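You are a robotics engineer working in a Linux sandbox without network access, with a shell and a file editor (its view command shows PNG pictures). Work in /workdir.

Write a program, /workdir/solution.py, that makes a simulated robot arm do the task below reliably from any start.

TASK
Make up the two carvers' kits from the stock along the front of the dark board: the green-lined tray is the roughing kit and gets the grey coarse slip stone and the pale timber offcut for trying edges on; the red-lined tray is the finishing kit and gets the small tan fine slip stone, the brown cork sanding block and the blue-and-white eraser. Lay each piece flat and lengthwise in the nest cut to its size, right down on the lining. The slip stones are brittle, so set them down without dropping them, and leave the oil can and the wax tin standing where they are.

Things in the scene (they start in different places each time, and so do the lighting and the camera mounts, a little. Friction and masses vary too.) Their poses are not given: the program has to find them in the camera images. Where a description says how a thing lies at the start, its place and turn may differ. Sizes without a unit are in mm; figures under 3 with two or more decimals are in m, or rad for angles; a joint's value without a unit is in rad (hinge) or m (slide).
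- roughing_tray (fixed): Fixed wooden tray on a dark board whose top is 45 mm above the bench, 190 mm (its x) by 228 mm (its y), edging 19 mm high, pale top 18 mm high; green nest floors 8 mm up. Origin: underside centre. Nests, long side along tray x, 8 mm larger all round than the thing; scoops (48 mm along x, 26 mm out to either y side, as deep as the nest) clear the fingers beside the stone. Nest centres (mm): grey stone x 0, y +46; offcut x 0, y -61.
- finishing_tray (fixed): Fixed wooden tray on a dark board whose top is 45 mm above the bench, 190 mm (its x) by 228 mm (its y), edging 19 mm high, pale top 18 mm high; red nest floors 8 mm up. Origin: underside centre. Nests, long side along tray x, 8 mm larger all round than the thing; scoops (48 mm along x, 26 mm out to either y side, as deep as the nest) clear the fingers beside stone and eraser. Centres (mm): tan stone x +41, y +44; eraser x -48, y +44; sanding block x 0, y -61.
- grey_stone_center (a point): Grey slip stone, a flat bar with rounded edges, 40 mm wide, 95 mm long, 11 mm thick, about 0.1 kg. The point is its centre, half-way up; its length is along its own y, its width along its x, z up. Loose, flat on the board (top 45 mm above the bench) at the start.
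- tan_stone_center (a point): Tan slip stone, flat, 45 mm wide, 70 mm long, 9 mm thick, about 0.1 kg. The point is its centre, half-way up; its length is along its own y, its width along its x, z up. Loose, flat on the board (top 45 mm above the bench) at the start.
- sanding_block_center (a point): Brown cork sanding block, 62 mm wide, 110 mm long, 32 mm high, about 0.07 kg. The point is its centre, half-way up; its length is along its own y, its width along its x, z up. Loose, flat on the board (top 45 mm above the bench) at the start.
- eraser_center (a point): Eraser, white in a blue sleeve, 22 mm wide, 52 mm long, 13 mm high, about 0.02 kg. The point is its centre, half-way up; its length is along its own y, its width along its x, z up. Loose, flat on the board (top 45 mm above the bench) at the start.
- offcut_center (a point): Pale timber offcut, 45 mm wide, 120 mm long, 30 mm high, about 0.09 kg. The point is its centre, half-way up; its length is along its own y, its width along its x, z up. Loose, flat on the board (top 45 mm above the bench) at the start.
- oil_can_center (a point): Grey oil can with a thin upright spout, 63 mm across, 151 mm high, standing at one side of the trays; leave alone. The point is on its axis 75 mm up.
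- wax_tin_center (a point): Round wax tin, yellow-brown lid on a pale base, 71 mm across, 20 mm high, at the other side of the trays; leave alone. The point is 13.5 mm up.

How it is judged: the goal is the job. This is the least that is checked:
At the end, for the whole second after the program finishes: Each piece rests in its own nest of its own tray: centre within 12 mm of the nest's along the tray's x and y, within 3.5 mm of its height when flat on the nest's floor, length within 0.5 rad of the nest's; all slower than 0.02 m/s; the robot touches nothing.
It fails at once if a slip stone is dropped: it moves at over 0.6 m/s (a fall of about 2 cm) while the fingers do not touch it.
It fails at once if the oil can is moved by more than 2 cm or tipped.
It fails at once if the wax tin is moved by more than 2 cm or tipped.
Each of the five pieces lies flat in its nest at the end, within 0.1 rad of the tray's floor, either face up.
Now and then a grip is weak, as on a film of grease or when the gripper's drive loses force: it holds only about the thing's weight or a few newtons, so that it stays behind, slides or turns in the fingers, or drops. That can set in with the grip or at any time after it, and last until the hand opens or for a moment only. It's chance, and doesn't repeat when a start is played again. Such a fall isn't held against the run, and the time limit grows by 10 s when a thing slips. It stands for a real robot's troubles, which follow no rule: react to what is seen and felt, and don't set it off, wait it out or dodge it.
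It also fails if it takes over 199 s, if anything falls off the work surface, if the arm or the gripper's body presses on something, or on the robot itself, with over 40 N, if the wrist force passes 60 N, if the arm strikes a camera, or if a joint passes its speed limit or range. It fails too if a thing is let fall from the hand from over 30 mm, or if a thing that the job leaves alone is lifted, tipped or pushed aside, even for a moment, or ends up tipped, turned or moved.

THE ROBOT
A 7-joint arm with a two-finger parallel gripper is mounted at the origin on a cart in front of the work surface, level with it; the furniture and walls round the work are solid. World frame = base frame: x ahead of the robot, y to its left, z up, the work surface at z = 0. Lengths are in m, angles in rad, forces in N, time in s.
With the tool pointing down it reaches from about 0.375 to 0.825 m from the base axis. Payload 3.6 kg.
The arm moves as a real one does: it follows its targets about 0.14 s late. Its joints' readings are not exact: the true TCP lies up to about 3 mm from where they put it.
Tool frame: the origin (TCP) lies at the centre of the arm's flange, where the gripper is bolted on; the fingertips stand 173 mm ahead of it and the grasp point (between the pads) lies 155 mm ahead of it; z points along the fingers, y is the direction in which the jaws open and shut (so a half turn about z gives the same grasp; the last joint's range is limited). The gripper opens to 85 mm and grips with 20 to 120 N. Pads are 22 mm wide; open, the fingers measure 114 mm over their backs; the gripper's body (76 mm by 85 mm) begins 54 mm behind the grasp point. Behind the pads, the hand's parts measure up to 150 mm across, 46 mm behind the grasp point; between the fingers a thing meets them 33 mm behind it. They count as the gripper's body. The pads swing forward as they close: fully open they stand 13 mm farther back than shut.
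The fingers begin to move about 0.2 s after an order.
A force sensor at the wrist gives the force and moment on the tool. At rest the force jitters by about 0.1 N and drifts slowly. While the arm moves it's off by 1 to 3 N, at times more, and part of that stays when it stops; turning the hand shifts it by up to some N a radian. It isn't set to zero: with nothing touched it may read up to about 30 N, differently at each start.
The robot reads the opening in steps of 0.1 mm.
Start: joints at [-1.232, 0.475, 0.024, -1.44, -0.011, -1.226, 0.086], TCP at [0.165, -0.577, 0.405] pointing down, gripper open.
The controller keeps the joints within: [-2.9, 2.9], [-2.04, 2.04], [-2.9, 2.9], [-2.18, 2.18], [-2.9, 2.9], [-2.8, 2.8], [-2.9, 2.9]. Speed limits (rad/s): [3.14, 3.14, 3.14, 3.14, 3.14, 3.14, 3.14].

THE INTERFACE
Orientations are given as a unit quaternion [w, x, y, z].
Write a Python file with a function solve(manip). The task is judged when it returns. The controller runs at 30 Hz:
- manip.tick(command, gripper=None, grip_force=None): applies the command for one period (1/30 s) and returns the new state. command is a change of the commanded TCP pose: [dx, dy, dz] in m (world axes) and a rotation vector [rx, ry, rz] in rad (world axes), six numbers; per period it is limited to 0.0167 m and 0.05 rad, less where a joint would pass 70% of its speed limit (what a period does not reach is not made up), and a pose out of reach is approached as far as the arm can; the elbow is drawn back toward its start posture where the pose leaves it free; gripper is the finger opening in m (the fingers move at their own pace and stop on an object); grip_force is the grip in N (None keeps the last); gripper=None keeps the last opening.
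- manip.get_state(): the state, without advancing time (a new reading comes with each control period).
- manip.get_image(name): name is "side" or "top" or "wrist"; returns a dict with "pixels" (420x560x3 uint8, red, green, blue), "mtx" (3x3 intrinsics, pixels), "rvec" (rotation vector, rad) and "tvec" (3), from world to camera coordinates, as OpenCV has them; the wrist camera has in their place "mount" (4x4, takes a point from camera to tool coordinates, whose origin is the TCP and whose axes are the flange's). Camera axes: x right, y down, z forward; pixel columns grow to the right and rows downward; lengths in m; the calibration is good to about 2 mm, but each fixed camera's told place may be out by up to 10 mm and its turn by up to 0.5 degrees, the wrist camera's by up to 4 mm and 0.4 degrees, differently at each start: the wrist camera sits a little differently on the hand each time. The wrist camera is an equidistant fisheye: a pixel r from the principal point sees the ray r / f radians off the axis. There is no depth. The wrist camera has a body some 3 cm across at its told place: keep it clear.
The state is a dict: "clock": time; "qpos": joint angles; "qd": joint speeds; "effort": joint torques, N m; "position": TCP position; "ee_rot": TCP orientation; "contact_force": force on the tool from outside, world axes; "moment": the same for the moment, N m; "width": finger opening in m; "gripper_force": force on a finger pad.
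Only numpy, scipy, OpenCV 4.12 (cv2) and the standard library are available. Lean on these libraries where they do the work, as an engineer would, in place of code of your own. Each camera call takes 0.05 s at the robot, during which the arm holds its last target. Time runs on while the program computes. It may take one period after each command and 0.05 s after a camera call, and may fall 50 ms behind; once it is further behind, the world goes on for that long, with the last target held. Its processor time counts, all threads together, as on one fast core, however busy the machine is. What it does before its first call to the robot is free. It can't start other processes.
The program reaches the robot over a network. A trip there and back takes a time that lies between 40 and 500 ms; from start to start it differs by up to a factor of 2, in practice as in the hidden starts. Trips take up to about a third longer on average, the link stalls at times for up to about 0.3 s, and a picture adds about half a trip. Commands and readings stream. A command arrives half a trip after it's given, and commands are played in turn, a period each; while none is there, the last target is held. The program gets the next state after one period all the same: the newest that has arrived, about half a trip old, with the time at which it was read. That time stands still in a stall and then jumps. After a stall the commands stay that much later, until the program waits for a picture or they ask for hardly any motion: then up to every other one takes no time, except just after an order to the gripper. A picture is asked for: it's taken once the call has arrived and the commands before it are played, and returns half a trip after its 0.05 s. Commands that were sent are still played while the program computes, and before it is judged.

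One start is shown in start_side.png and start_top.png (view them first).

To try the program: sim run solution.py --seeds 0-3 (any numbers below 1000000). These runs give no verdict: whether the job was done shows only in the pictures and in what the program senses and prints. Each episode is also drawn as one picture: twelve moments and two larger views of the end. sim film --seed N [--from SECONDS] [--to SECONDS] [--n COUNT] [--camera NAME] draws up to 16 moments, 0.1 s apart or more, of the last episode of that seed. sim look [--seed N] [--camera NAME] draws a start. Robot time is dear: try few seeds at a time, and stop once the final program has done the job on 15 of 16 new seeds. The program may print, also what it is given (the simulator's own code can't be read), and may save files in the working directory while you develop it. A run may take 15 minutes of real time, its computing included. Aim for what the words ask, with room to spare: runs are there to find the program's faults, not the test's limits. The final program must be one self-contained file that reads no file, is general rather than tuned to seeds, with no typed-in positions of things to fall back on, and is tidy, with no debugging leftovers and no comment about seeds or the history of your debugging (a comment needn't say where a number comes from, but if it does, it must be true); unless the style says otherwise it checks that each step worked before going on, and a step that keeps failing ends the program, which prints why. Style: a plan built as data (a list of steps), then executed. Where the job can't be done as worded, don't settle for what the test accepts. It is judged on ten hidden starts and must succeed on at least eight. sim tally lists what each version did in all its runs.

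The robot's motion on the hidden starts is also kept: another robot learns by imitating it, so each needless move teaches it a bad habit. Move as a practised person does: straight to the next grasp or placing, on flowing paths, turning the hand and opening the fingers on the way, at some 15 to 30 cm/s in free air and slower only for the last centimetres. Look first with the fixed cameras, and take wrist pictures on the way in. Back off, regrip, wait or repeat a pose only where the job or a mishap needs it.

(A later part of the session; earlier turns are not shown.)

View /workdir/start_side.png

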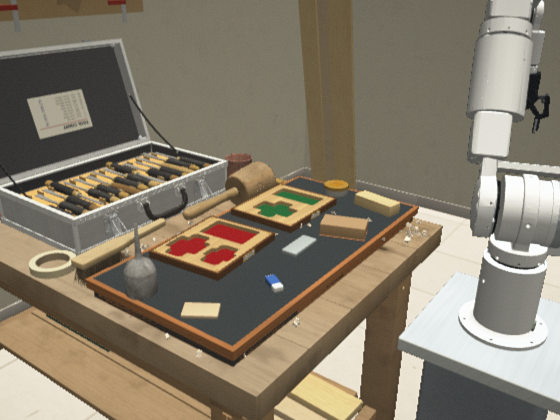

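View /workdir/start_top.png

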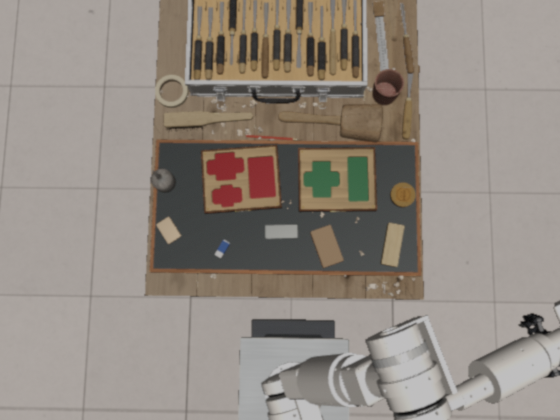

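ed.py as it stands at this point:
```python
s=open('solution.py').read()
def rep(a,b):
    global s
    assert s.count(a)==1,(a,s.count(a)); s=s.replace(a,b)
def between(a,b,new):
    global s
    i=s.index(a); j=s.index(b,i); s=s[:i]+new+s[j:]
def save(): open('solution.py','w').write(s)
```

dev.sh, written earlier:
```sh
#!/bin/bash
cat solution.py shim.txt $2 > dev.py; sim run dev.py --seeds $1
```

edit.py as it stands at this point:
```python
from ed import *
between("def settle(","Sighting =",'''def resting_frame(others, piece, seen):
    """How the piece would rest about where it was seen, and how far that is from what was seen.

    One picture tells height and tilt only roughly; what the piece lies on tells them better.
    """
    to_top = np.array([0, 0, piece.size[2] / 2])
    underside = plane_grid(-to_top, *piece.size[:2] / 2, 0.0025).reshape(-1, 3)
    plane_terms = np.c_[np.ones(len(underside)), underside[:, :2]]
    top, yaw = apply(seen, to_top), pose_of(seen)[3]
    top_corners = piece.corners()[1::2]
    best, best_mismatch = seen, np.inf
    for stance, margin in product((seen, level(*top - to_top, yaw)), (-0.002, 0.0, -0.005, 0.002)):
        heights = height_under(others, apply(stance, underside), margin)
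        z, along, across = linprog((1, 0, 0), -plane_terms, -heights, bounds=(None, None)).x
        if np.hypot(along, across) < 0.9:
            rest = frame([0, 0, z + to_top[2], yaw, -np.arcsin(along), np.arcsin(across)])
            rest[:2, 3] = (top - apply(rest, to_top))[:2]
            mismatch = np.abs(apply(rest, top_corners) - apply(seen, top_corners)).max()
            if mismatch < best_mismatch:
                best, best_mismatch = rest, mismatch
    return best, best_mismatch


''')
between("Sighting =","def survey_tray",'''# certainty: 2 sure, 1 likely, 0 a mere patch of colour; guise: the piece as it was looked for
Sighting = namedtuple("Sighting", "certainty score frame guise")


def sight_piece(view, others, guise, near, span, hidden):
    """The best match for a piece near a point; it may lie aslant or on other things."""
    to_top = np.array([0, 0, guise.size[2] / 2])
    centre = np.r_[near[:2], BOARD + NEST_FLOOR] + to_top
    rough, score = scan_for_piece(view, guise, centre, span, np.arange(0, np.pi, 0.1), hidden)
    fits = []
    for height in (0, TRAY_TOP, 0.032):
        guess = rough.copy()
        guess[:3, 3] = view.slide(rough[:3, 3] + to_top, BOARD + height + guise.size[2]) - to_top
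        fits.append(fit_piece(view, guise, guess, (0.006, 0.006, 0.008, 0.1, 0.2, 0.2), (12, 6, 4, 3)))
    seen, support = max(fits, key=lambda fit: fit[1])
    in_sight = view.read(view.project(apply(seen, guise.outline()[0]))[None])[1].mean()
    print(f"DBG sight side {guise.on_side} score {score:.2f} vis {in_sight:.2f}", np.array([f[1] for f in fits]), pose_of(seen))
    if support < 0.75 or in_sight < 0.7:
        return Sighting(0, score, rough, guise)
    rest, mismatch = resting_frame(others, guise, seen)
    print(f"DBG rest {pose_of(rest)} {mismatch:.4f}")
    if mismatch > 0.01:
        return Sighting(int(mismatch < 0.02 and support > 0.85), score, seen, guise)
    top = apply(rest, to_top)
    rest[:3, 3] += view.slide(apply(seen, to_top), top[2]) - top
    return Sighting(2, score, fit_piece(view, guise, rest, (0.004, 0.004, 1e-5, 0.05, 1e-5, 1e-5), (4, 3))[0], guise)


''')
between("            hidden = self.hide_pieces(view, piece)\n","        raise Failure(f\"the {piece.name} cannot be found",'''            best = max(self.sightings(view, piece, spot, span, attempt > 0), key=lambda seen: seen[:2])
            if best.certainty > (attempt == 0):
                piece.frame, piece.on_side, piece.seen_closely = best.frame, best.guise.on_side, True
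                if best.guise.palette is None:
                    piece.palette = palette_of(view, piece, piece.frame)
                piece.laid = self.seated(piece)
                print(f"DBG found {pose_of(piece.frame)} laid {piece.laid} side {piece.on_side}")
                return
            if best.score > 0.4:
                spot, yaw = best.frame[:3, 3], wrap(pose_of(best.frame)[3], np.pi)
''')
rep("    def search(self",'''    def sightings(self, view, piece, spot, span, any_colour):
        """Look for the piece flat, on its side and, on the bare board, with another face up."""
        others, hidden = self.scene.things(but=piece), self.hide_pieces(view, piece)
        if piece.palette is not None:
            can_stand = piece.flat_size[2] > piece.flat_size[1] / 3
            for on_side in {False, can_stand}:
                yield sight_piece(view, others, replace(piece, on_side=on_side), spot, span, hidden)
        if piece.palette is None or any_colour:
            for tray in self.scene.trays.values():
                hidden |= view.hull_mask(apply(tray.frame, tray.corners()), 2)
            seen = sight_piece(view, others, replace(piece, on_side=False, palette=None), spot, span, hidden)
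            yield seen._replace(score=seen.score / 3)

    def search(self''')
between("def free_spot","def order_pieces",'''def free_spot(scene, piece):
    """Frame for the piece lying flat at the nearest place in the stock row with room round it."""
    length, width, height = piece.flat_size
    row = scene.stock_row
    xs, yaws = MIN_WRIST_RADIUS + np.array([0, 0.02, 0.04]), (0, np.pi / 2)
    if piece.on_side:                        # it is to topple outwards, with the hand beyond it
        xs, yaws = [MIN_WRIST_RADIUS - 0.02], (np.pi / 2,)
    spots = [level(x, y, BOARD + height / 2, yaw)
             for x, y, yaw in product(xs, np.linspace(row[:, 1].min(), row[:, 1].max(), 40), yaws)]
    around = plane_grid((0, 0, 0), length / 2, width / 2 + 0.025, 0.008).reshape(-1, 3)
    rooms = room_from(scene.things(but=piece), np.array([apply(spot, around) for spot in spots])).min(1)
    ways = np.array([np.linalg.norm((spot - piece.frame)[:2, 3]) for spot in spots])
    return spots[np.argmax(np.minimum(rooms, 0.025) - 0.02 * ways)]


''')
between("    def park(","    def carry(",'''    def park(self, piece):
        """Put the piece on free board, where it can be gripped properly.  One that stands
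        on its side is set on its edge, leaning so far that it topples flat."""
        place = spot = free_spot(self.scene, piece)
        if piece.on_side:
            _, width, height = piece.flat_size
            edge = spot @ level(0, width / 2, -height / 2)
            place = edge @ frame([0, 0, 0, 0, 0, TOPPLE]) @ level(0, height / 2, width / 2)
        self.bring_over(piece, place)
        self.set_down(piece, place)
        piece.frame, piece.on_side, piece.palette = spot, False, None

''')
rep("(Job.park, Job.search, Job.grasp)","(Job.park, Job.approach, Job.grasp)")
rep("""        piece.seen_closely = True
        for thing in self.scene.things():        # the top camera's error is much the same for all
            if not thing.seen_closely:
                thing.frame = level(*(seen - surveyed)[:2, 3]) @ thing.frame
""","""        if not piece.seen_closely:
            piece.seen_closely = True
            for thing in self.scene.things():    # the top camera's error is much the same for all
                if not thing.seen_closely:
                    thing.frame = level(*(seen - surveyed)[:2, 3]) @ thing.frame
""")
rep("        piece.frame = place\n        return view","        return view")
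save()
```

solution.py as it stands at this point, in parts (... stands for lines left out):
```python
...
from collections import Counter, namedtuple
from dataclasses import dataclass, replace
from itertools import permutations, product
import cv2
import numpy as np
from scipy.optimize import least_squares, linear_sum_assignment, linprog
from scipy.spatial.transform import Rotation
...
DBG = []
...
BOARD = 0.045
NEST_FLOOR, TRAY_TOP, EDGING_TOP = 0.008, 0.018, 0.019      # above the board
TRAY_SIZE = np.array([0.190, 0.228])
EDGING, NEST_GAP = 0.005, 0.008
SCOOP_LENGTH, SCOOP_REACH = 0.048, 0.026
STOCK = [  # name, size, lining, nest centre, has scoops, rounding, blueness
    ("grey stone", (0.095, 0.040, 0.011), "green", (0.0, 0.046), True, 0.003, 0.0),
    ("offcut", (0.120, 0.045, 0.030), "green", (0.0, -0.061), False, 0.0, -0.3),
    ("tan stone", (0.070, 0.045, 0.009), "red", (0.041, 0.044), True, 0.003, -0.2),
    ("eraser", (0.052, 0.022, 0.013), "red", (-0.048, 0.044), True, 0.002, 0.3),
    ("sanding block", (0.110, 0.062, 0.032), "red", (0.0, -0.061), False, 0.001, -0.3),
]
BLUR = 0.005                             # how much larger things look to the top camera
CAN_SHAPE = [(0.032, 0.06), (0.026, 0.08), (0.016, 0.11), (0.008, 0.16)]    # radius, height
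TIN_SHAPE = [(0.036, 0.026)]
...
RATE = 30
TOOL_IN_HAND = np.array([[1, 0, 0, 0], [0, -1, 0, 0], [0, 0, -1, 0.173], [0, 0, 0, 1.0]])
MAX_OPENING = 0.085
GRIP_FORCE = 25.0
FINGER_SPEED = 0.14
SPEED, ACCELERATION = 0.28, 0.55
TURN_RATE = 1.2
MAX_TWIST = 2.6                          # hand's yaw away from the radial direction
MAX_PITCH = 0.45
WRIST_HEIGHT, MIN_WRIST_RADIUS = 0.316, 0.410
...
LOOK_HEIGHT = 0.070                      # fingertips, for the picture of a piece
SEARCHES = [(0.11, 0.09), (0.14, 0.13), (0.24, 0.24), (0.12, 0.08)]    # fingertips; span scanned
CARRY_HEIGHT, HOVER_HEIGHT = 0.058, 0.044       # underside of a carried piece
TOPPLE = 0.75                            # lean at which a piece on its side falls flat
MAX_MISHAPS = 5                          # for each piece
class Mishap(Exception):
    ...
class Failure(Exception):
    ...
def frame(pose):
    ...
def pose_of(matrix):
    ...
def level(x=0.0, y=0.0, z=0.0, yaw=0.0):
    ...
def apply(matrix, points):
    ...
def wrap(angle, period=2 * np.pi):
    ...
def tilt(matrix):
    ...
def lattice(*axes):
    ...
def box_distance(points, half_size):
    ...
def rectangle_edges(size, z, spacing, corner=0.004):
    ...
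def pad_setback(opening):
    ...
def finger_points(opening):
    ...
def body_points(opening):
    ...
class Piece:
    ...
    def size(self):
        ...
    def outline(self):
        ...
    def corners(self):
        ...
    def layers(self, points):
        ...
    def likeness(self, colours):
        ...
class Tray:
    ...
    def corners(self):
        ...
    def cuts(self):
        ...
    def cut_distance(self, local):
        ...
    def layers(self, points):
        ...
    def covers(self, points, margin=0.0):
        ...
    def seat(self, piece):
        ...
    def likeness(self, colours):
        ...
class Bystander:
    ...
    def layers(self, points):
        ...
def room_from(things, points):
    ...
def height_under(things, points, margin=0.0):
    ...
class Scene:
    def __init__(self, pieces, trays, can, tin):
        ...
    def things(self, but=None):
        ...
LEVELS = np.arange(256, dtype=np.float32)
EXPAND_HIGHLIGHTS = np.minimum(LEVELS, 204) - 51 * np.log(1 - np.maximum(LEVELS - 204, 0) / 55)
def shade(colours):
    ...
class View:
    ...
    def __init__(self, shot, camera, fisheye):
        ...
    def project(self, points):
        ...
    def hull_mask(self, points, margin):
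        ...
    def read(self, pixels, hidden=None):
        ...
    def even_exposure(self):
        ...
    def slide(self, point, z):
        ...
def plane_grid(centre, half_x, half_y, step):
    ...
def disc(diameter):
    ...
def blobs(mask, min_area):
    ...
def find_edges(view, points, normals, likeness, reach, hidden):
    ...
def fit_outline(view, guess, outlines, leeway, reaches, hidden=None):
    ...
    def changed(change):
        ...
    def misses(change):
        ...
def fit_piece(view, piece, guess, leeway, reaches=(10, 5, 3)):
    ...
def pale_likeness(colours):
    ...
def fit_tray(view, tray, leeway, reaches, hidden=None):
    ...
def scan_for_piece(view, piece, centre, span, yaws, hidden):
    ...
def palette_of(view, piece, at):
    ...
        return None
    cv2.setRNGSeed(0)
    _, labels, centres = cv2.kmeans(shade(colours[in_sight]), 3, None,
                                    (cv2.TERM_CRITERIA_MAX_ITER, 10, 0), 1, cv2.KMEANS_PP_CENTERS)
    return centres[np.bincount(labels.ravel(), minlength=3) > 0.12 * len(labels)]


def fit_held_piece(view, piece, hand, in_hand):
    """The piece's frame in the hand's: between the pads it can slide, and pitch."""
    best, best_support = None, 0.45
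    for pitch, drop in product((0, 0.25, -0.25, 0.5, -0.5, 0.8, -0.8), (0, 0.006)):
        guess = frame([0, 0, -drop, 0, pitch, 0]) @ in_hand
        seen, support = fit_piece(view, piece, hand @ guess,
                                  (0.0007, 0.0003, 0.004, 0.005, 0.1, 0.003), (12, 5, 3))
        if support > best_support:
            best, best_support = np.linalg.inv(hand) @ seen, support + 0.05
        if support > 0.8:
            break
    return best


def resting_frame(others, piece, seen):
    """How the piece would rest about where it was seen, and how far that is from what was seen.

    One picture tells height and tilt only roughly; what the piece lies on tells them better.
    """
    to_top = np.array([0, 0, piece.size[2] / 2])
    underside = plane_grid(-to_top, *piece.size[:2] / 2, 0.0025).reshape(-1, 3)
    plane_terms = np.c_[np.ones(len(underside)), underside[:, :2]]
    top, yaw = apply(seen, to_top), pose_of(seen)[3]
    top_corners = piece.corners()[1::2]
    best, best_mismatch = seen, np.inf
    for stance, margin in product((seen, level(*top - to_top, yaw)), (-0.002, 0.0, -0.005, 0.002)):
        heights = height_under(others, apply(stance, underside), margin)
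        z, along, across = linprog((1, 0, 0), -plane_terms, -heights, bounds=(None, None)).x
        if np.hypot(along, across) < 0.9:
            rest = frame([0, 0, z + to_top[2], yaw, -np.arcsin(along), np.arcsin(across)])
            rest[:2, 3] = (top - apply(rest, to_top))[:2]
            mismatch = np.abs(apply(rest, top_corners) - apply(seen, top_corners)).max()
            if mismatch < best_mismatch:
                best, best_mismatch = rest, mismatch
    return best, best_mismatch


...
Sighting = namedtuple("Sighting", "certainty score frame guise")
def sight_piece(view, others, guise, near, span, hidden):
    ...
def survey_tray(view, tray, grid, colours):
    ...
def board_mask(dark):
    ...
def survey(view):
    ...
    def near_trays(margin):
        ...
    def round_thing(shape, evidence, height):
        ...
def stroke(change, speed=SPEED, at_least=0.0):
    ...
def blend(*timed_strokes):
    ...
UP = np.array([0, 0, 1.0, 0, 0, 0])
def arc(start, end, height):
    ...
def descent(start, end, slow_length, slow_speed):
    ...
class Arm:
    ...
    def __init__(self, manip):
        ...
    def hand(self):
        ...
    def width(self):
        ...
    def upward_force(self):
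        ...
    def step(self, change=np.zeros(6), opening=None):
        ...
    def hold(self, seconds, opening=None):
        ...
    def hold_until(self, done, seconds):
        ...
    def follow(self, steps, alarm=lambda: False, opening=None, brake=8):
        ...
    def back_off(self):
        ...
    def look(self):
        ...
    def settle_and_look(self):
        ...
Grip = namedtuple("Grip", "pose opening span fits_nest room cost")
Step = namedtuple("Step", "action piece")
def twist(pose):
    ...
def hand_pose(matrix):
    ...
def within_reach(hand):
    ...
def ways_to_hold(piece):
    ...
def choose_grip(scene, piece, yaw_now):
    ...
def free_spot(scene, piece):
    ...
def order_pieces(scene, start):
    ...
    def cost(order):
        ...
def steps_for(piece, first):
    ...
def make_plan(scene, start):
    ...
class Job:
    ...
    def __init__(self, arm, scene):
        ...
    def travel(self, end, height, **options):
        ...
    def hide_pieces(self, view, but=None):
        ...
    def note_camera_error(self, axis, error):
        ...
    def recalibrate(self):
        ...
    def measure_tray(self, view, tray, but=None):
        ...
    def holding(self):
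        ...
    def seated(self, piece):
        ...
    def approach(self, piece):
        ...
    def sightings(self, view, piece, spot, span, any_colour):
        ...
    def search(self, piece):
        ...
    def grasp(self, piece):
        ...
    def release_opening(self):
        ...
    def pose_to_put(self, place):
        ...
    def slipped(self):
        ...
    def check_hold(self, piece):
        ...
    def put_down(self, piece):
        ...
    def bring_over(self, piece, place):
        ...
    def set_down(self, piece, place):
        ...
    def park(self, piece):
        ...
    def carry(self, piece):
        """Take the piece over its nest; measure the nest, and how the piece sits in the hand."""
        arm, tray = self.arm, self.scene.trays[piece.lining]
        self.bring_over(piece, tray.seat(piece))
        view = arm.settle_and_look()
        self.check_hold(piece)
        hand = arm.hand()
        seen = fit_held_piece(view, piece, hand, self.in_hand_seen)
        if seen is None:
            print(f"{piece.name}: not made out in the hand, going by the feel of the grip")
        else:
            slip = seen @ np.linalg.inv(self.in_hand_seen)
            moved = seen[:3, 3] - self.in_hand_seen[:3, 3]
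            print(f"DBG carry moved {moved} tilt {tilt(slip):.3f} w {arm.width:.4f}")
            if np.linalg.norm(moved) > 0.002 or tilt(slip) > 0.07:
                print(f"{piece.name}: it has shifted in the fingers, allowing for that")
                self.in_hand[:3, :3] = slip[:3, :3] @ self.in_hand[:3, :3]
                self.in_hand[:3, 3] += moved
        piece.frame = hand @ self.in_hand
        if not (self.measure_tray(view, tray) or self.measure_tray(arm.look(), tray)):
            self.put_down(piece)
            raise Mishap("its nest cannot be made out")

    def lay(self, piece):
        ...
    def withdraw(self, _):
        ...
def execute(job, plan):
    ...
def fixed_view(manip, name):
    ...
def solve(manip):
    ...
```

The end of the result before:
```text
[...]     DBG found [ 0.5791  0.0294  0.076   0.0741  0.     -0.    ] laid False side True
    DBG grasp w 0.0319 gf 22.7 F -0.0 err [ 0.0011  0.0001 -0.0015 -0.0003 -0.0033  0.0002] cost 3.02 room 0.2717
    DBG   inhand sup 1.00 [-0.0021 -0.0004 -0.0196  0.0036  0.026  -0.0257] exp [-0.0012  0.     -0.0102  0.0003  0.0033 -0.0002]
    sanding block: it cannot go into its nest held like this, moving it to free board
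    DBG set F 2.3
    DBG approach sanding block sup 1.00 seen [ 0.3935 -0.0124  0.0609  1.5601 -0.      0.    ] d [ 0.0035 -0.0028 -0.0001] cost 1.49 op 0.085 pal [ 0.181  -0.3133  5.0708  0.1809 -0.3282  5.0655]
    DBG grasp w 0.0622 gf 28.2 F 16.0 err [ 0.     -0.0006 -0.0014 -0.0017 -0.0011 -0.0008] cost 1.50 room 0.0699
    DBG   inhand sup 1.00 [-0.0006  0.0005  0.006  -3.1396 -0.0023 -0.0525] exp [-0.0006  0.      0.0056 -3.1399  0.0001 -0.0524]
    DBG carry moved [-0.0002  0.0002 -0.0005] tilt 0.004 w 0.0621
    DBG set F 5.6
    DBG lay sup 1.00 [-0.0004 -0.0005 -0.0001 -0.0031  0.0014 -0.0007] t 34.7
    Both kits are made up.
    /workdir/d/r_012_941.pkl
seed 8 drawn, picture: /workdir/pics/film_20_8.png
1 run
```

```bash
cd /workdir; cat > edit.py <<'E'
from ed import *
between("    if mismatch > 0.01:","\n\ndef survey_tray",'''    if mismatch > 0.02:
        return Sighting(0, score, rough, guise)
    top = apply(rest, to_top)
    rest[:3, 3] += view.slide(apply(seen, to_top), top[2]) - top
    rest, rest_support = fit_piece(view, guise, rest, (0.004, 0.004, 1e-5, 0.05, 1e-5, 1e-5), (4, 3))
    if mismatch < 0.012 or rest_support > 0.75:
        return Sighting(2, score, rest, guise)
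    return Sighting(int(support > 0.85), score, seen, guise)
''')
save()
E
python3 edit.py; cat > turn.txt <<'E'
_w=ways_to_hold; _g=Job.grasp; _done=set()
_P={'grey stone':.35,'offcut':-.35,'sanding block':.35,'eraser':-.35}
def ways_to_hold(piece):
    for w in _w(piece):
        if piece.name in _done: yield w
        elif piece.name in _P:
            if abs(pose_of(w[3])[4]-_P[piece.name])<.01: yield w
        elif w[1]>.06: yield w
def grasp(self,piece):
    first=piece.name not in _done
    r=_g(self,piece); _done.add(piece.name)
    if first and piece.name in _P:
        p=pose_of(self.in_hand); print('INJECT true in hand',p); tip=level(z=pad_setback(piece.size[1])+.004)
        und=tip@frame([0,0,0,0,-p[4]*np.cos(p[3]),0])@np.linalg.inv(tip)
        self.in_hand=und@self.in_hand; self.in_hand_seen=und@self.in_hand_seen; print('  told',pose_of(self.in_hand))
    return r
Job.grasp=grasp
E
./dev.sh 10 turn.txt > log3.txt;  grep -v -E "tray sup" log3.txt | cut -c1-200
```

```text
seed 10: ran (61.52 s, 0.57 s of it while the program computed)
  peaks (forces smoothed over 0.04 s; joint_speed as a share of its limit): {'wrist_N': 16.97, 'joint_speed': 0.51}
  printed:
    DBG approach eraser sup 1.00 seen [ 0.3874 -0.3157  0.0444 -0.0799  0.     -0.    ] d [-0.0016 -0.0042 -0.0071] cost 3.86 op 0.046 pal [-0.459   0.4286  4.468   0.0299 -0.1014  5.2523]
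    DBG grasp w 0.0205 gf 24.4 F -0.4 err [ 0.0005 -0.0004 -0.     -0.0007 -0.0007 -0.0001] cost 3.51 room 0.0964
    DBG   inhand sup 0.85 [-0.003   0.0047 -0.0043 -0.0056  0.3627 -0.0206] exp [-0.0001  0.      0.0011  0.0008  0.3507  0.0003]
    INJECT true in hand [-0.003   0.0047  0.0011 -0.0056  0.3507  0.0003]
      told [-0.0019  0.0047  0.0003 -0.0052  0.      0.0023]
    DBG carry moved [-0.0029 -0.0006 -0.0028] tilt 0.159 w 0.0205
    eraser: it has shifted in the fingers, allowing for that
    DBG set F 3.5
    DBG lay sup 0.70 [ 0.0025 -0.0015  0.0001  0.0066  0.0002  0.0006] t 10.2
    DBG approach grey stone sup 1.00 seen [ 0.4527  0.0236  0.0518  0.9022  0.     -0.    ] d [ 0.0009 -0.0051  0.0013] cost 3.87 op 0.064 pal [ 0.     -0.0704  5.2605  0.0012 -0.071   5.275   0.0013 
    DBG grasp w 0.0391 gf 26.2 F 0.5 err [-0.0007 -0.0004 -0.0002 -0.0006  0.0007  0.0009] cost 3.63 room 0.0099
    DBG   inhand sup 1.00 [-0.     -0.0006  0.0044 -0.0015 -0.3505  0.0039] exp [ 0.0003  0.      0.003   0.0009 -0.3507 -0.0011]
    INJECT true in hand [-0.     -0.0006  0.003  -0.0015 -0.3507 -0.0011]
      told [-0.0009 -0.0006  0.0032 -0.0014 -0.     -0.0017]
    DBG carry moved [ 0.0018 -0.0002  0.0013] tilt 0.296 w 0.0391
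    grey stone: it has shifted in the fingers, allowing for that
    DBG set F 4.3
    DBG lay sup 1.00 [-0.0005 -0.      0.0002 -0.0063 -0.0006  0.0015] t 20.3
    DBG approach offcut sup 1.00 seen [ 0.4064  0.1725  0.0614 -0.9743 -0.      0.    ] d [-0.0013  0.0039  0.0014] cost 2.87 op 0.069 pal [ 0.1852 -0.4535  5.3422  0.1773 -0.4352  5.3869]
    DBG grasp w 0.0444 gf 27.6 F 6.6 err [ 0.0005 -0.0011 -0.0002 -0.0013 -0.0004 -0.    ] cost 2.59 room 0.0545
    DBG   inhand sup 1.00 [-0.0005 -0.0015  0.0057  0.0036  0.3495  0.    ] exp [-0.0007  0.      0.0038  0.0014  0.3504  0.0005]
    INJECT true in hand [-0.0005 -0.0015  0.0038  0.0036  0.3504  0.0005]
      told [ 0.0004 -0.0015  0.0038  0.0034  0.     -0.0007]
    DBG carry moved [-0.0005  0.0001 -0.0001] tilt 0.325 w 0.0444
    offcut: it has shifted in the fingers, allowing for that
    DBG set F 5.5
    DBG lay sup 1.00 [-0.0003 -0.0001  0.0004 -0.0005 -0.0022  0.0021] t 30.8
    DBG approach sanding block sup 1.00 seen [ 0.4121  0.3179  0.0614  1.5494  0.     -0.    ] d [ 0.0025 -0.0026  0.0004] cost 3.15 op 0.085 pal [ 0.2642 -0.4499  4.9536  0.2702 -0.4409  4.9491  0.27
    DBG grasp w 0.0620 gf 29.5 F 1.0 err [-0.0002 -0.0002 -0.0003 -0.0003  0.0002 -0.    ] cost 2.68 room 0.0456
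    DBG   inhand sup 1.00 [-0.0005 -0.0005  0.0094 -0.0003 -0.348   0.0058] exp [-0.0006  0.      0.0079  0.0004 -0.3502 -0.0001]
    INJECT true in hand [-0.0005 -0.0005  0.0079 -0.0003 -0.3502 -0.0001]
      told [-0.0011 -0.0005  0.0082 -0.0003 -0.     -0.0002]
    DBG carry moved [ 0.0013 -0.0005  0.0093] tilt 0.082 w 0.0620
    sanding block: it has shifted in the fingers, allowing for that
    DBG lay alarm F 11.5 left 0.0220
    DBG set F 0.7
    DBG lay sup 0.95 [ 0.0002 -0.0002  0.0001 -0.0817  0.0009  0.0006] t 41.6
    DBG approach tan stone sup 1.00 seen [ 0.4202 -0.1469  0.0485  0.4252 -0.     -0.    ] d [-0.001   0.0042 -0.001 ] cost 4.35 op 0.085 pal [ 0.1568 -0.2843  5.157   0.1581 -0.2816  5.1879  0.1599 -
    DBG grasp w 0.0691 gf 28.7 F 15.7 err [ 0.0001 -0.0005 -0.0001 -0.0021 -0.0006  0.0003] cost 3.99 room 0.0312
    DBG   inhand sup 0.91 [ 0.0022 -0.0004  0.0119  1.5725 -0.0056  0.0032] exp [-0.0005  0.      0.0104  1.5729  0.0003  0.0006]
    tan stone: it cannot go into its nest held like this, moving it to free board
    DBG set F 14.2
    DBG approach tan stone sup 1.00 seen [ 0.4251 -0.1493  0.0479  0.001   0.     -0.    ] d [-0.0049 -0.0013 -0.0016] cost 0.54 op 0.069 pal [ 0.167  -0.2852  5.2611  0.1742 -0.2804  5.2842  0.1793 -
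    DBG grasp w 0.0441 gf 26.7 F 3.1 err [-0.0011  0.0001 -0.0005 -0.0004  0.0018  0.0002] cost 0.07 room 0.0697
    DBG   inhand sup 1.00 [ 0.0025  0.0003  0.0052 -0.0019 -0.0028 -0.0018] exp [ 0.0011  0.      0.0053  0.0004 -0.0018 -0.0002]
    DBG carry moved [-0.0001  0.      0.    ] tilt 0.008 w 0.0441
    DBG set F 1.2
    DBG lay sup 1.00 [-0.0002 -0.0001 -0.0001  0.0005  0.0003 -0.001 ] t 59.2
    Both kits are made up.
    /workdir/d/r_013_984.pkl
seed 10 drawn, picture: /workdir/pics/film_21_10.png
1 run
```

```bash
cd /workdir; cat > edit.py <<'E'
from ed import *
between("def fit_held_piece","def resting_frame",'''def has_shifted(before, after):
    return np.linalg.norm((after - before)[:3, 3]) > 0.002 or tilt(after @ np.linalg.inv(before)) > 0.07


def fit_held_piece(view, piece, hand, in_hand):
    """The piece's frame in the hand's, or None.  Between the pads it can slide down and pitch."""
    fits = []
    for pitch, drop in product((0, 0.2, -0.2, 0.4, -0.4, 0.7, -0.7), (0, 0.006)):
        guess = level(z=-drop) @ in_hand @ frame([0, 0, 0, 0, pitch, 0])
        leeway = (0.0007 + 0.004 * abs(pitch), 0.0003, 0.004, 0.005, 0.1, 0.003)
        seen, support = fit_piece(view, piece, hand @ guess, leeway, (12, 5, 3))
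        seen = np.linalg.inv(hand) @ seen
        if support > 0.75 and not has_shifted(in_hand, seen):
            return seen
        if support > 0.6 and seen[2, 3] < in_hand[2, 3] + 0.003:
            fits.append((support - 0.1 * tilt(seen @ np.linalg.inv(in_hand)), seen))
    return max(fits, key=lambda fit: fit[0])[1] if fits else None


''')
between("        else:\n            slip = seen @","        piece.frame = hand @ self.in_hand",'''        elif has_shifted(self.in_hand_seen, seen):
            print(f"{piece.name}: it has shifted in the fingers, allowing for that")
            print("DBG", pose_of(self.in_hand_seen), pose_of(seen))
            self.in_hand[:3, :3] = seen[:3, :3] @ self.in_hand_seen[:3, :3].T @ self.in_hand[:3, :3]
            self.in_hand[:3, 3] += (seen - self.in_hand_seen)[:3, 3]
''')
save()
E
python3 edit.py; cat > slip2.py <<'E'
import pickle,glob,numpy as np,solution as S,time
np.set_printoptions(precision=4,suppress=True,linewidth=200)
class M:
    def __init__(s,sh): s.sh=sh
    def get_image(s,n): return s.sh[1]
    def get_state(s): return dict(s.sh[2],qd=np.zeros(7))
def view(sh):
    a=S.Arm(M(sh)); return a.look(),a.hand()
sh=pickle.load(open(glob.glob('d/r_013*')[0],'rb'))['shots']
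for i,k,ph,z in((2,3,.35,.001),(6,0,-.35,.003),(10,1,.35,.004),(14,4,-.35,.008)):
    st=S.STOCK[k];p=S.Piece(st[0],np.array(st[1]),*st[2:]);v,h=view(sh[i]);v2,h2=view(sh[i+1])
    g=h@S.frame([0,.004,z-.005,0,ph,0]);p.palette=S.palette_of(v,p,g)
    s,u=S.fit_piece(v,p,g,(.004,.004,.003,.03,.03,.03),(14,6,3));s=np.linalg.inv(h)@s
    for pit,up in((0,0),(ph-.15,0),(ph+.2,.004),(ph,.007)):
        told=S.pose_of(s);told[4]=pit;told[2]+=up;t=time.process_time()
        r=S.fit_held_piece(v2,p,h2,S.frame(told));print(st[0],round(u,2),None if r is None else S.pose_of(r)-S.pose_of(s),round(time.process_time()-t,2))
E
python3 slip2.py; grep -v DBG solution.py | wc -l; sed -n '/^# -* motion/,$p' solution.py
```

```text
eraser 0.75 [ 0.0001 -0.0002 -0.0001 -0.024  -0.0154 -0.0044] 0.11
eraser 0.75 [ 0.0006 -0.0002  0.001  -0.0237  0.1787 -0.0089] 0.12
eraser 0.75 [ 0.0019 -0.0005  0.0042 -0.0118  0.3005 -0.0069] 0.11
eraser 0.75 [ 0.0015 -0.0004  0.0034 -0.019   0.2391 -0.009 ] 0.11
grey stone 0.87 [-0.0002 -0.0001 -0.0001 -0.0007  0.0029  0.0004] 0.12
grey stone 0.87 [-0.0005 -0.     -0.0011  0.0002  0.0026  0.0004] 0.12
grey stone 0.87 [-0.0002 -0.0001 -0.0002 -0.0004  0.0028  0.0003] 0.12
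grey stone 0.87 [ 0.     -0.0001 -0.0004 -0.001  -0.0059  0.0003] 0.12
offcut 1.0 [-0.0003  0.0001 -0.0007 -0.0009 -0.0397 -0.0003] 0.11
offcut 1.0 [-0.0003  0.     -0.0009 -0.0005 -0.0408 -0.0002] 0.12
offcut 1.0 [-0.0003  0.     -0.0016  0.0017 -0.0285  0.0009] 0.12
offcut 1.0 [-0.0001  0.      0.0007  0.0005  0.0071  0.0001] 0.11
sanding block 1.0 [-0.0002 -0.0002 -0.0001  0.0035  0.0045 -0.0007] 0.13
sanding block 1.0 [-0.0001 -0.0001 -0.0001  0.0025  0.0019 -0.0004] 0.11
sanding block 1.0 [-0.0002 -0.0002 -0.0001  0.0033  0.0047 -0.0008] 0.11
sanding block 1.0 [ 0.     -0.0002 -0.0001  0.0027 -0.0008 -0.0008] 0.11
1176
# ---------------------------------------------------------------- motion

def stroke(change, speed=SPEED, at_least=0.0):
    """Steps, one a period, of a straight move that eases in and out."""
    length = max(np.linalg.norm(change[:3]), np.linalg.norm(change[3:] * (1, 2, 2)) * speed / TURN_RATE, 1e-4)
    ramp = min(speed / ACCELERATION, np.sqrt(length / ACCELERATION))
    duration = max(length / speed + ramp, 2 * ramp)
    if at_least > duration:
        ramp, duration = min(at_least / 2, 0.6), at_least
    count = int(np.ceil(duration * RATE)) + 1
    time = (np.arange(count) + 0.5) / count * duration
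    pace = 1 - np.cos(np.pi * np.minimum(np.minimum(time, duration - time) / ramp, 1))
    return np.outer(pace / pace.sum(), change)


def blend(*timed_strokes):
    """Sum of overlapping strokes, each given with the period in which it starts."""
    steps = np.zeros((max(start + len(s) for start, s in timed_strokes), 6))
    for start, part in timed_strokes:
        steps[start:start + len(part)] += part
    return steps


UP = np.array([0, 0, 1.0, 0, 0, 0])


def arc(start, end, height):
    """Rise to the height, cross and come down, in one flowing move."""
    across = stroke((end - start) * (1 - UP))
    if start[2] >= height:
        return blend((0, across), (0, stroke((end - start) * UP, at_least=len(across) / RATE)))
    rise, fall = stroke((height - start[2]) * UP), stroke((end[2] - height) * UP, at_least=0.5)
    leave = int(0.42 * len(rise))
    return blend((0, rise), (leave, across), (max(leave + len(across) - len(fall) + 2, leave), fall))


def descent(start, end, slow_length, slow_speed):
    """Line up while coming down, and take the last stretch slowly."""
    slow_length = min(slow_length, start[2] - end[2])
    quick = stroke((end[2] - start[2] + slow_length) * UP)
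    aside = stroke((end - start) * (1 - UP), at_least=0.4)
    wait = max(len(aside) - int(0.75 * len(quick)), 0)
    slow = stroke(-slow_length * UP, at_least=slow_length / slow_speed)
    return blend((0, aside), (wait, quick), (wait + len(quick) // 3, slow))


class Arm:
    """Streams hand poses to the controller and takes wrist pictures."""

    def __init__(self, manip):
        self.manip = manip
        self.state = manip.get_state()
        self.target = pose_of(self.hand())
        self.target_checks = 0
        self.camera_shift = np.zeros(3)      # correction of the camera's told place, hand's axes

    def hand(self):
        tool = np.eye(4)
        tool[:3, :3] = Rotation.from_quat(self.state["ee_rot"], scalar_first=True).as_matrix()
        tool[:3, 3] = self.state["position"]
        return tool @ np.linalg.inv(TOOL_IN_HAND)

    @property
    def width(self):
        return self.state["width"]

    @property
    def upward_force(self):
        return self.state["contact_force"][2]

    def step(self, change=np.zeros(6), opening=None):
        old, new = (frame(pose) @ TOOL_IN_HAND for pose in (self.target, self.target + change))
        turn = Rotation.from_matrix(new[:3, :3] @ old[:3, :3].T).as_rotvec()
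        self.state = self.manip.tick(np.r_[new[:3, 3] - old[:3, 3], turn], opening, GRIP_FORCE)
        self.target = self.target + change

    def hold(self, seconds, opening=None):
        for i in range(round(seconds * RATE)):
            self.step(opening=None if i else opening)

    def hold_until(self, done, seconds):
        for _ in range(round(seconds * RATE)):
            if done():
                break
            self.step()
        return done()

    def follow(self, steps, alarm=lambda: False, opening=None, brake=8):
        """Play the steps, setting the fingers on the way; on an alarm brake and return False."""
        for i, change in enumerate(steps):
            self.step(change, opening if i == min(14, len(steps) // 2) else None)
            if alarm():
                for share in np.linspace(1, 0, brake + 2)[1:-1]:
                    self.step(change * share)
                return False
        return True

    def back_off(self):
        """Undo the descent that was commanded after the moment of the newest reading."""
        self.follow(stroke((self.hand()[2, 3] + 0.0005 - self.target[2]) * UP))

    def look(self):
        """A wrist picture with the arm at rest."""
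        shot = self.manip.get_image("wrist")
        self.state = self.manip.get_state()
        self.hold_until(lambda: np.abs(self.state["qd"]).max() < 0.04, 0.5)
        hand = self.hand()
        view = View(shot, hand @ level(*self.camera_shift) @ TOOL_IN_HAND @ shot["mount"], True)
        tip, half = pad_setback(self.width), self.width / 2
        parts = [lattice((-0.024, 0.024), (-0.04, 0.04), (0.088, 0.1))]
        for side in (-1, 1):
            parts.append(lattice((-0.011, 0.011), side * (half + np.array([0.001, 0.014])), (tip, tip + 0.04)))
            parts.append(np.vstack([
                lattice((-0.018, 0.018), side * (half + np.array([0.005, 0.028])), [tip + 0.04]),
                lattice((-0.018, 0.018), side * np.array([0.009, 0.07]), [0.092])]))
        for part in parts:
            view.hidden |= view.hull_mask(apply(hand, part), 3)
        view.even_exposure()
        return view

    def settle_and_look(self):
        """Look from free air, where the readings also tell what the controller's target is."""
        self.hold(0.17)
        view = self.look()
        error = pose_of(self.hand()) - self.target
        error[3:] = wrap(error[3:])
        astray = np.abs(error[:3]).max() > 0.005 or np.abs(error[3:]).max() > 0.02
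        self.target_checks = 1 if astray else self.target_checks + 1
        self.target = self.target + error / min(self.target_checks, 4)
        return view


# ---------------------------------------------------------------- planning

# span: the piece's size between the pads; fits_nest: it can go into its nest held so
Grip = namedtuple("Grip", "pose opening span fits_nest room cost")
Step = namedtuple("Step", "action piece")


def twist(pose):
    return wrap(pose[3] - np.arctan2(pose[1], pose[0]))


def hand_pose(matrix):
    """The pose, with its yaw counted the way the last joint turns."""
    pose = pose_of(matrix)
    pose[3] = np.arctan2(pose[1], pose[0]) + twist(pose)
    return pose


def within_reach(hand):
    """Close to the base the elbow cannot fold enough, so the hand leans outwards."""
    wrist = apply(hand, np.array([0, 0, WRIST_HEIGHT]))[:2]
    radius = np.linalg.norm(wrist)
    lean = max(MIN_WRIST_RADIUS - radius, 0) / WRIST_HEIGHT
    leaning = hand.copy()
    turn = Rotation.from_rotvec(lean * np.array([-wrist[1], wrist[0], 0]) / radius)
    leaning[:3, :3] = turn.as_matrix() @ hand[:3, :3]
    return leaning


def ways_to_hold(piece):
    """Cost, span, fitness for the nest, and hand frame at the middle of the piece's underside."""
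    length, width, height = piece.size
    in_scoop = SCOOP_LENGTH / 2 - 0.015 if piece.scooped else 0.025
    for shift, pitch in product((0, -0.008, 0.008, -0.02, 0.02, -0.032, 0.032, -0.044, 0.044), (0, -0.35, 0.35)):
        if abs(shift) < length / 2 - 0.003:
            fits_nest = abs(shift) < in_scoop and not piece.on_side
            yield (60 * abs(shift) + 6 * abs(pitch) + 3 * (not fits_nest), width, fits_nest,
                   frame([shift, 0, -height / 2, 0, pitch, 0]))
    if length < MAX_OPENING - 0.01 and not piece.on_side:
        for shift in (0, 0.01 - width / 2, width / 2 - 0.01):
            yield 3.5 + 60 * abs(shift), length, False, level(0, shift, -height / 2, np.pi / 2)


def choose_grip(scene, piece, yaw_now):
    """The grip with room for the hand that is nearest the middle and needs the least turning."""
    height = piece.size[2]
    lowest = 0.002 if piece.scooped else TRAY_TOP - NEST_FLOOR + 0.004    # tips above its underside
    if piece.on_side:
        lowest = 0.7 * height
    tray_yaw = wrap(pose_of(scene.trays[piece.lining].frame)[3], np.pi)
    others = scene.things(but=piece)
    sizes = lattice((0.012, 0.009, 0.006, 0.004), np.linspace(lowest, height - 0.004, 5))
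    gaps, tip_heights = sizes.T
    best = None
    for (cost, span, fits_nest, hold), flip in product(ways_to_hold(piece), (0, np.pi)):
        if best and cost > best.cost:
            continue
        hand = within_reach(piece.frame @ hold @ level(z=-pad_setback(span), yaw=flip))
        pose = hand_pose(hand)
        cost += 0.3 * (abs(pose[3] - yaw_now) + abs(pose[3] - tray_yaw) + abs(twist(pose)) / 2)
        if abs(twist(pose)) > MAX_TWIST or (best and cost > best.cost):
            continue
        openings = np.minimum(span + 2 * gaps, MAX_OPENING)
        rises = np.outer(tip_heights, piece.frame[:3, 2])
        tips = np.array([np.vstack([finger_points(w), finger_points(span)]) for w in openings])
        body = np.array([body_points(w) for w in openings])
        tip_room, body_room = (room_from(others, apply(hand, part) + rises[:, None]).min(1)
                               for part in (tips, body))
        room = np.minimum(tip_room, body_room - 0.003)
        costs = (cost + 60 * (0.012 - gaps) + 4 * (tip_heights - lowest) / (height - lowest)
                 + 500 * np.maximum(0.004 - room, 0) + 3000 * np.maximum(0.001 - room, 0)
                 + 100 * np.maximum(0.02 - body_room, 0))
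        i = costs.argmin()
        if best is None or costs[i] < best.cost:
            best = Grip(pose + np.r_[rises[i], 0, 0, 0], openings[i], span, fits_nest, room[i], costs[i])
    return best


def free_spot(scene, piece):
    """Frame for the piece lying flat at the nearest place in the stock row with room round it."""
    length, width, height = piece.flat_size
    row = scene.stock_row
    xs, yaws = MIN_WRIST_RADIUS + np.array([0, 0.02, 0.04]), (0, np.pi / 2)
    if piece.on_side:                        # it is to topple outwards, with the hand beyond it
        xs, yaws = [MIN_WRIST_RADIUS - 0.02], (np.pi / 2,)
    spots = [level(x, y, BOARD + height / 2, yaw)
             for x, y, yaw in product(xs, np.linspace(row[:, 1].min(), row[:, 1].max(), 40), yaws)]
    around = plane_grid((0, 0, 0), length / 2, width / 2 + 0.025, 0.008).reshape(-1, 3)
    rooms = room_from(scene.things(but=piece), np.array([apply(spot, around) for spot in spots])).min(1)
    ways = np.array([np.linalg.norm((spot - piece.frame)[:2, 3]) for spot in spots])
    return spots[np.argmax(np.minimum(rooms, 0.025) - 0.02 * ways)]


def order_pieces(scene, start):
    """The order with the least empty travel that takes hemmed-in pieces late."""
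    fingers = {p: apply(p.frame, finger_points(p.size[1] + 0.024)) * (1, 1, 0) + (0, 0, BOARD + 0.002)
               for p in scene.pieces}
    hemmed_in = [(p, other) for p, other in permutations(scene.pieces, 2)
                 if room_from([other], fingers[p]).min() < 0.004]
    nests = {p: scene.trays[p.lining].seat(p)[:2, 3] for p in scene.pieces}

    def cost(order):
        stops = [start[:2]] + [nests[p] for p in order]
        travel = sum(np.linalg.norm(p.frame[:2, 3] - stop) for p, stop in zip(order, stops))
        # The first grasp is the least exact: the camera's place on the hand is learnt from it.
        return travel + sum((order.index(p) < order.index(other)) + (p is order[0]) for p, other in hemmed_in)

    return min(permutations(scene.pieces), key=cost)


def steps_for(piece, first):
    return [Step(action, piece) for action in (first, Job.grasp, Job.carry, Job.lay)]


def make_plan(scene, start):
    plan = [step for piece in order_pieces(scene, start) for step in steps_for(piece, Job.approach)]
    return plan + [Step(Job.withdraw, None)]


# ---------------------------------------------------------------- steps

class Job:
    """The steps of the plan.  Each raises Mishap if it finds that it has not worked."""

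    def __init__(self, arm, scene):
        self.arm, self.scene = arm, scene
        self.grip = None
        self.lost_at = None              # the hand's frame when the grip was last checked
        self.in_hand = None              # frame of the held piece in the hand's
        self.in_hand_seen = None         # the same as the camera saw it at the grasp
        self.camera_notes = ([], [], [])     # measured errors of the camera's place, per axis
        self.mishaps = Counter()

    def travel(self, end, height, **options):
        """Arc to a pose, higher if the oil can is near the way."""
        start = self.arm.target
        hand = np.vstack([body_points(MAX_OPENING), finger_points(MAX_OPENING)])
        for extra in (0, 0.03, 0.06, 0.09):
            steps = arc(start, end, height + extra)
            room = [room_from([self.scene.can], apply(frame(pose), hand)).min()
                    for pose in [*(start + np.cumsum(steps, 0))[::5], end]]
            if min(room) > min(0.02, room[0] - 0.002, room[-1] - 0.002):
                break
        return self.arm.follow(steps, **options)

    def hide_pieces(self, view, but=None):
        hidden = view.hidden.copy()
        for piece in self.scene.pieces:
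            if piece is not but:
                hidden |= view.hull_mask(apply(piece.frame, piece.corners()), 4)
        return hidden

    def note_camera_error(self, axis, error):
        self.camera_notes[axis].append(self.arm.camera_shift[axis] - error)

    def recalibrate(self):
        self.arm.camera_shift = np.array([np.median(notes or 0.0) for notes in self.camera_notes])

    def measure_tray(self, view, tray, but=None):
        """Bring the tray's place up to date; False if too little of it is in sight."""
        seen, support = fit_tray(view, tray, (0.006, 0.006, 0.003, 0.03, 0.005, 0.005),
                                 (22, 10, 4, 3), self.hide_pieces(view, but))
        print(f"DBG   tray sup {support:.2f} d {pose_of(seen)-pose_of(tray.frame)}")
        if support < 0.5:
            return False
        self.note_camera_error(2, seen[2, 3] - BOARD)
        moved = level(*seen[:2, 3], BOARD, pose_of(seen)[3]) @ np.linalg.inv(tray.frame)
        for thing in [tray, *(piece for piece in tray.pieces if piece.laid)]:
            thing.frame = moved @ thing.frame
        tray.seen_closely = True
        return True

    def holding(self):
        return abs(self.arm.width - self.grip.span) < 0.004

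    def seated(self, piece):
        """Whether the piece lies flat on the floor of its nest."""
        seat = self.scene.trays[piece.lining].seat(piece)
        offset = np.linalg.inv(seat) @ piece.frame
        overhang = np.abs(apply(offset, piece.corners())[:, :2]) - piece.size[:2] / 2 - NEST_GAP
        return not piece.on_side and overhang.max() < 0.002 and abs(offset[2, 3]) < 0.004 and tilt(offset) < 0.07

    def approach(self, piece):
        """Go over the piece and measure where it lies."""
        self.recalibrate()
        grip = choose_grip(self.scene, piece, self.arm.target[3])
        above = np.r_[grip.pose[:2], BOARD + LOOK_HEIGHT, grip.pose[3:]]
        self.travel(above, above[2] + 0.008, opening=grip.opening)
        view = self.arm.settle_and_look()
        surveyed = piece.frame
        yaws = pose_of(surveyed)[3] + np.linspace(-0.18, 0.18, 7)
        guess, _ = scan_for_piece(view, piece, surveyed[:3, 3], 0.032, yaws, view.hidden)
        piece.palette = palette_of(view, piece, guess)
        seen, support = fit_piece(view, piece, guess, (0.004, 0.004, 0.003, 0.05, 1e-5, 1e-5))
        print(f"DBG approach {piece.name} sup {support:.2f} seen {pose_of(seen)} d {seen[:3,3]-surveyed[:3,3]} cost {grip.cost:.2f} op {grip.opening} pal {piece.palette.ravel()}")
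        if support < 0.6:
            piece.palette = None
            raise Mishap("it is not where it was seen")
        if not self.camera_notes[2]:
            self.note_camera_error(2, seen[2, 3] - surveyed[2, 3])
            self.recalibrate()
        piece.frame = level(*seen[:2, 3], surveyed[2, 3], pose_of(seen)[3])
        if not piece.seen_closely:
            piece.seen_closely = True
            for thing in self.scene.things():    # the top camera's error is much the same for all
                if not thing.seen_closely:
                    thing.frame = level(*(seen - surveyed)[:2, 3]) @ thing.frame

    def sightings(self, view, piece, spot, span, any_colour):
        """Look for the piece flat, on its side and, on the bare board, with another face up."""
        others, hidden = self.scene.things(but=piece), self.hide_pieces(view, piece)
        if piece.palette is not None:
            can_stand = piece.flat_size[2] > piece.flat_size[1] / 3
            for on_side in {False, can_stand}:
                yield sight_piece(view, others, replace(piece, on_side=on_side), spot, span, hidden)
        if piece.palette is None or any_colour:
            for tray in self.scene.trays.values():
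                hidden |= view.hull_mask(apply(tray.frame, tray.corners()), 2)
            seen = sight_piece(view, others, replace(piece, on_side=False, palette=None), spot, span, hidden)
            yield seen._replace(score=seen.score / 3)

    def search(self, piece):
        """Find a piece that is not where it should be.  If a look is not conclusive, the
        next is from higher up, right over the best match."""
        arm = self.arm
        self.recalibrate()
        spot, yaw = piece.frame[:3, 3], arm.target[3]
        for attempt, (height, span) in enumerate(SEARCHES):
            above = hand_pose(within_reach(level(*spot[:2], BOARD + height, yaw)))
            self.travel(above, above[2], opening=MAX_OPENING)
            arm.hold_until(lambda: arm.width > MAX_OPENING - 0.003, 1.0)
            view = arm.settle_and_look()
            for tray in self.scene.trays.values():
                if tray.covers(spot, margin=0.03):
                    self.measure_tray(view, tray, but=piece)
            best = max(self.sightings(view, piece, spot, span, attempt > 0), key=lambda seen: seen[:2])
            if best.certainty > (attempt == 0):
                piece.frame, piece.on_side, piece.seen_closely = best.frame, best.guise.on_side, True
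                if best.guise.palette is None:
                    piece.palette = palette_of(view, piece, piece.frame)
                piece.laid = self.seated(piece)
                print(f"DBG found {pose_of(piece.frame)} laid {piece.laid} side {piece.on_side}")
                return
            if best.score > 0.4:
                spot, yaw = best.frame[:3, 3], wrap(pose_of(best.frame)[3], np.pi)
        raise Failure(f"the {piece.name} cannot be found")

    def grasp(self, piece):
        """Come down round the piece and close on it."""
        arm = self.arm
        sink = 0.0015 if self.mishaps[piece] > 1 else 0.0      # after slip upon slip, bite deeper
        grip = self.grip = choose_grip(self.scene, piece, arm.target[3])
        if grip.room < -0.002:
            raise Failure(f"there is no room for the hand at the {piece.name}")
        free_force = arm.upward_force
        if grip.room < 0.003 or piece.frame[2, 3] > BOARD + piece.size[2] / 2 + 0.001:
            steps, limit = descent(arm.target, grip.pose - sink * UP, 0.02, 0.007), 7
        else:
            steps, limit = descent(arm.target, grip.pose - sink * UP, 0.012, 0.016), 12
        arm.step(opening=grip.opening)
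        if not arm.follow(steps, lambda: arm.upward_force > free_force + limit, brake=0):
            arm.back_off()
            raise Mishap("a finger came down on something")
        for _ in range(3):
            arm.hold(0.45, opening=0.0)
            view = arm.look()
            firm = arm.hold_until(lambda: arm.state["gripper_force"] > GRIP_FORCE / 2, 0.5)
            print(f"DBG grasp w {arm.width:.4f} gf {arm.state['gripper_force']:.1f} F {arm.upward_force-free_force:.1f} err {pose_of(arm.hand())-grip.pose} cost {grip.cost:.2f} room {grip.room:.4f}")
            if firm and self.holding():
                break
            on_piece = self.holding()
            arm.hold(0.3 + (grip.opening - arm.width) / FINGER_SPEED, opening=grip.opening)
            if not on_piece:
                raise Mishap("the fingers did not close on it")
            print(f"{piece.name}: the grip feels weak, gripping again")
        else:
            raise Mishap("the grip stays weak")
        hand = arm.hand()
        self.in_hand = np.linalg.inv(hand) @ piece.frame
        self.in_hand[1, 3] = 0                                 # the pads centre it
        seen, support = fit_piece(view, piece, hand @ self.in_hand,
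                                  (0.004, 0.004, 0.003, 0.03, 0.03, 0.03), (14, 6, 3))
        self.in_hand_seen = np.linalg.inv(hand) @ seen if support > 0.6 else self.in_hand.copy()
        print(f"DBG   inhand sup {support:.2f} {pose_of(self.in_hand_seen)} exp {pose_of(self.in_hand)}")
        if support > 0.6:
            self.note_camera_error(1, self.in_hand_seen[1, 3])
            turned = pose_of(self.in_hand_seen)[3] - pose_of(self.in_hand)[3]
            self.in_hand = level(yaw=turned) @ self.in_hand
            self.in_hand[:2, 3] = self.in_hand_seen[:2, 3]
        if not grip.fits_nest:
            print(f"{piece.name}: it cannot go into its nest held like this, moving it to free board")
            self.mishaps[piece] += 1
            return [Step(action, piece) for action in (Job.park, Job.approach, Job.grasp)]

    def release_opening(self):
        return min(self.grip.span + 0.016, MAX_OPENING)

    def pose_to_put(self, place):
        """The hand's pose that has the held piece resting in this frame."""
        hands = [place @ level(yaw=flip) @ np.linalg.inv(self.in_hand) for flip in (0, np.pi)]
        pose = min(map(hand_pose, hands), key=lambda pose: abs(twist(pose)))
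        pose[4] = np.clip(pose[4], -MAX_PITCH, MAX_PITCH)
        pose[:3] = place[:3, 3] - frame(pose)[:3, :3] @ self.in_hand[:3, 3]
        tips = apply(frame(pose), np.vstack([finger_points(self.grip.span), finger_points(self.release_opening())]))
        return pose + max((height_under(self.scene.trays.values(), tips) - tips[:, 2]).max(), 0) * UP

    def slipped(self):
        self.lost_at = self.arm.hand()
        return not self.holding()

    def check_hold(self, piece):
        """If the grip has gone, note where, and make sure that the fingers are empty."""
        arm = self.arm
        if self.holding():
            return
        piece.frame = self.lost_at @ self.in_hand
        if not arm.hold_until(lambda: arm.width < 0.004 or arm.state["gripper_force"] < 2, 0.4):
            self.put_down(piece)
        raise Mishap("it slipped from the fingers")

    def put_down(self, piece):
        """Feel the way down with a piece that cannot be placed properly, and let it go."""
        arm = self.arm
        free_force = arm.upward_force
        arm.follow(stroke((BOARD + 0.002 - arm.target[2]) * UP, 0.008),
                   lambda: arm.upward_force > free_force + 4, brake=0)
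        arm.back_off()
        arm.hold(0.6, opening=min(arm.width + 0.02, MAX_OPENING))
        piece.frame = arm.hand() @ self.in_hand

    def bring_over(self, piece, place):
        """Carry the piece to just above a place, watching the grip."""
        pose = self.pose_to_put(place)
        on_board = pose[2] - (place[2, 3] - piece.size[2] / 2 - BOARD)
        above = np.r_[pose[:2], on_board + HOVER_HEIGHT, pose[3:]]
        lift = max(on_board + CARRY_HEIGHT, self.arm.target[2] + 0.04)
        while not self.travel(above, lift, alarm=self.slipped):
            self.check_hold(piece)

    def set_down(self, piece, place):
        """Lower the piece and let go; returns the picture taken as the fingers open."""
        arm = self.arm
        free_force = arm.upward_force
        if not arm.follow(descent(arm.target, self.pose_to_put(place), 0.014, 0.012), brake=0,
                          alarm=lambda: self.slipped() or arm.upward_force > free_force + 10):
            print(f"DBG lay alarm F {arm.upward_force-free_force:.1f} left {arm.hand()[2,3]-self.pose_to_put(place)[2]:.4f}")
            arm.back_off()
            self.check_hold(piece)
        opening = self.release_opening()
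        arm.hold(0.45, opening=opening)
        print(f"DBG set F {arm.upward_force - free_force:.1f}")
        view = arm.look()
        if not arm.hold_until(lambda: arm.width > opening - 0.004, 1.0):
            raise Failure("the fingers do not open")
        return view

    def park(self, piece):
        """Put the piece on free board, where it can be gripped properly.  One that stands
        on its side is set on its edge, leaning so far that it topples flat."""
        place = spot = free_spot(self.scene, piece)
        if piece.on_side:
            _, width, height = piece.flat_size
            edge = spot @ level(0, width / 2, -height / 2)
            place = edge @ frame([0, 0, 0, 0, 0, TOPPLE]) @ level(0, height / 2, width / 2)
        self.bring_over(piece, place)
        self.set_down(piece, place)
        piece.frame, piece.on_side, piece.palette = spot, False, None

    def carry(self, piece):
        """Take the piece over its nest; measure the nest, and how the piece sits in the hand."""
        arm, tray = self.arm, self.scene.trays[piece.lining]
        self.bring_over(piece, tray.seat(piece))
        view = arm.settle_and_look()
        self.check_hold(piece)
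        hand = arm.hand()
        seen = fit_held_piece(view, piece, hand, self.in_hand_seen)
        if seen is None:
            print(f"{piece.name}: not made out in the hand, going by the feel of the grip")
        elif has_shifted(self.in_hand_seen, seen):
            print(f"{piece.name}: it has shifted in the fingers, allowing for that")
            print("DBG", pose_of(self.in_hand_seen), pose_of(seen))
            self.in_hand[:3, :3] = seen[:3, :3] @ self.in_hand_seen[:3, :3].T @ self.in_hand[:3, :3]
            self.in_hand[:3, 3] += (seen - self.in_hand_seen)[:3, 3]
        piece.frame = hand @ self.in_hand
        if not (self.measure_tray(view, tray) or self.measure_tray(arm.look(), tray)):
            self.put_down(piece)
            raise Mishap("its nest cannot be made out")

    def lay(self, piece):
        """Set the piece on the lining and see that it lies flat in the nest."""
        seat = self.scene.trays[piece.lining].seat(piece)
        view = self.set_down(piece, seat)
        piece.frame, support = fit_piece(view, piece, seat, (0.004, 0.004, 0.0003, 0.05, 0.005, 0.005), (14, 6, 3))
        print(f"DBG lay sup {support:.2f} {pose_of(np.linalg.inv(seat) @ piece.frame)} t {self.arm.state['clock']:.1f}")
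        piece.laid = support > 0.5 and self.seated(piece)
        if not piece.laid:
            raise Mishap("it does not seem to lie in its nest")

    def withdraw(self, _):
        """Lift the hand clear of the last piece."""
        self.arm.follow(stroke(max(BOARD + LOOK_HEIGHT - self.arm.target[2], 0) * UP))


def execute(job, plan):
    """Work through the plan.  A step may call for extra steps; after a mishap, the
    piece's steps begin anew with a search."""
    while plan:
        action, piece = plan.pop(0)
        if piece and piece.laid:
            continue
        if job.mishaps[piece] > MAX_MISHAPS:
            raise Failure(f"too many mishaps with the {piece.name}")
        try:
            plan = (action(job, piece) or []) + plan
        except Mishap as mishap:
            print(f"{piece.name}, {action.__name__}: {mishap}")
            print("DBG t", job.arm.state["clock"], pose_of(piece.frame))
            job.mishaps[piece] += 1
            plan = steps_for(piece, Job.search) + [step for step in plan if step.piece is not piece]


def fixed_view(manip, name):
    shot = manip.get_image(name)
    to_camera = np.eye(4)
    to_camera[:3, :3] = Rotation.from_rotvec(np.ravel(shot["rvec"])).as_matrix()
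    to_camera[:3, 3] = np.ravel(shot["tvec"])
    return View(shot, np.linalg.inv(to_camera), False)


def solve(manip):
    try:
        scene = survey(fixed_view(manip, "top"))
        arm = Arm(manip)
        execute(Job(arm, scene), make_plan(scene, arm.target))
        print("Both kits are made up.")
    except Failure as failure:
        print(f"Stopped: {failure}")
```

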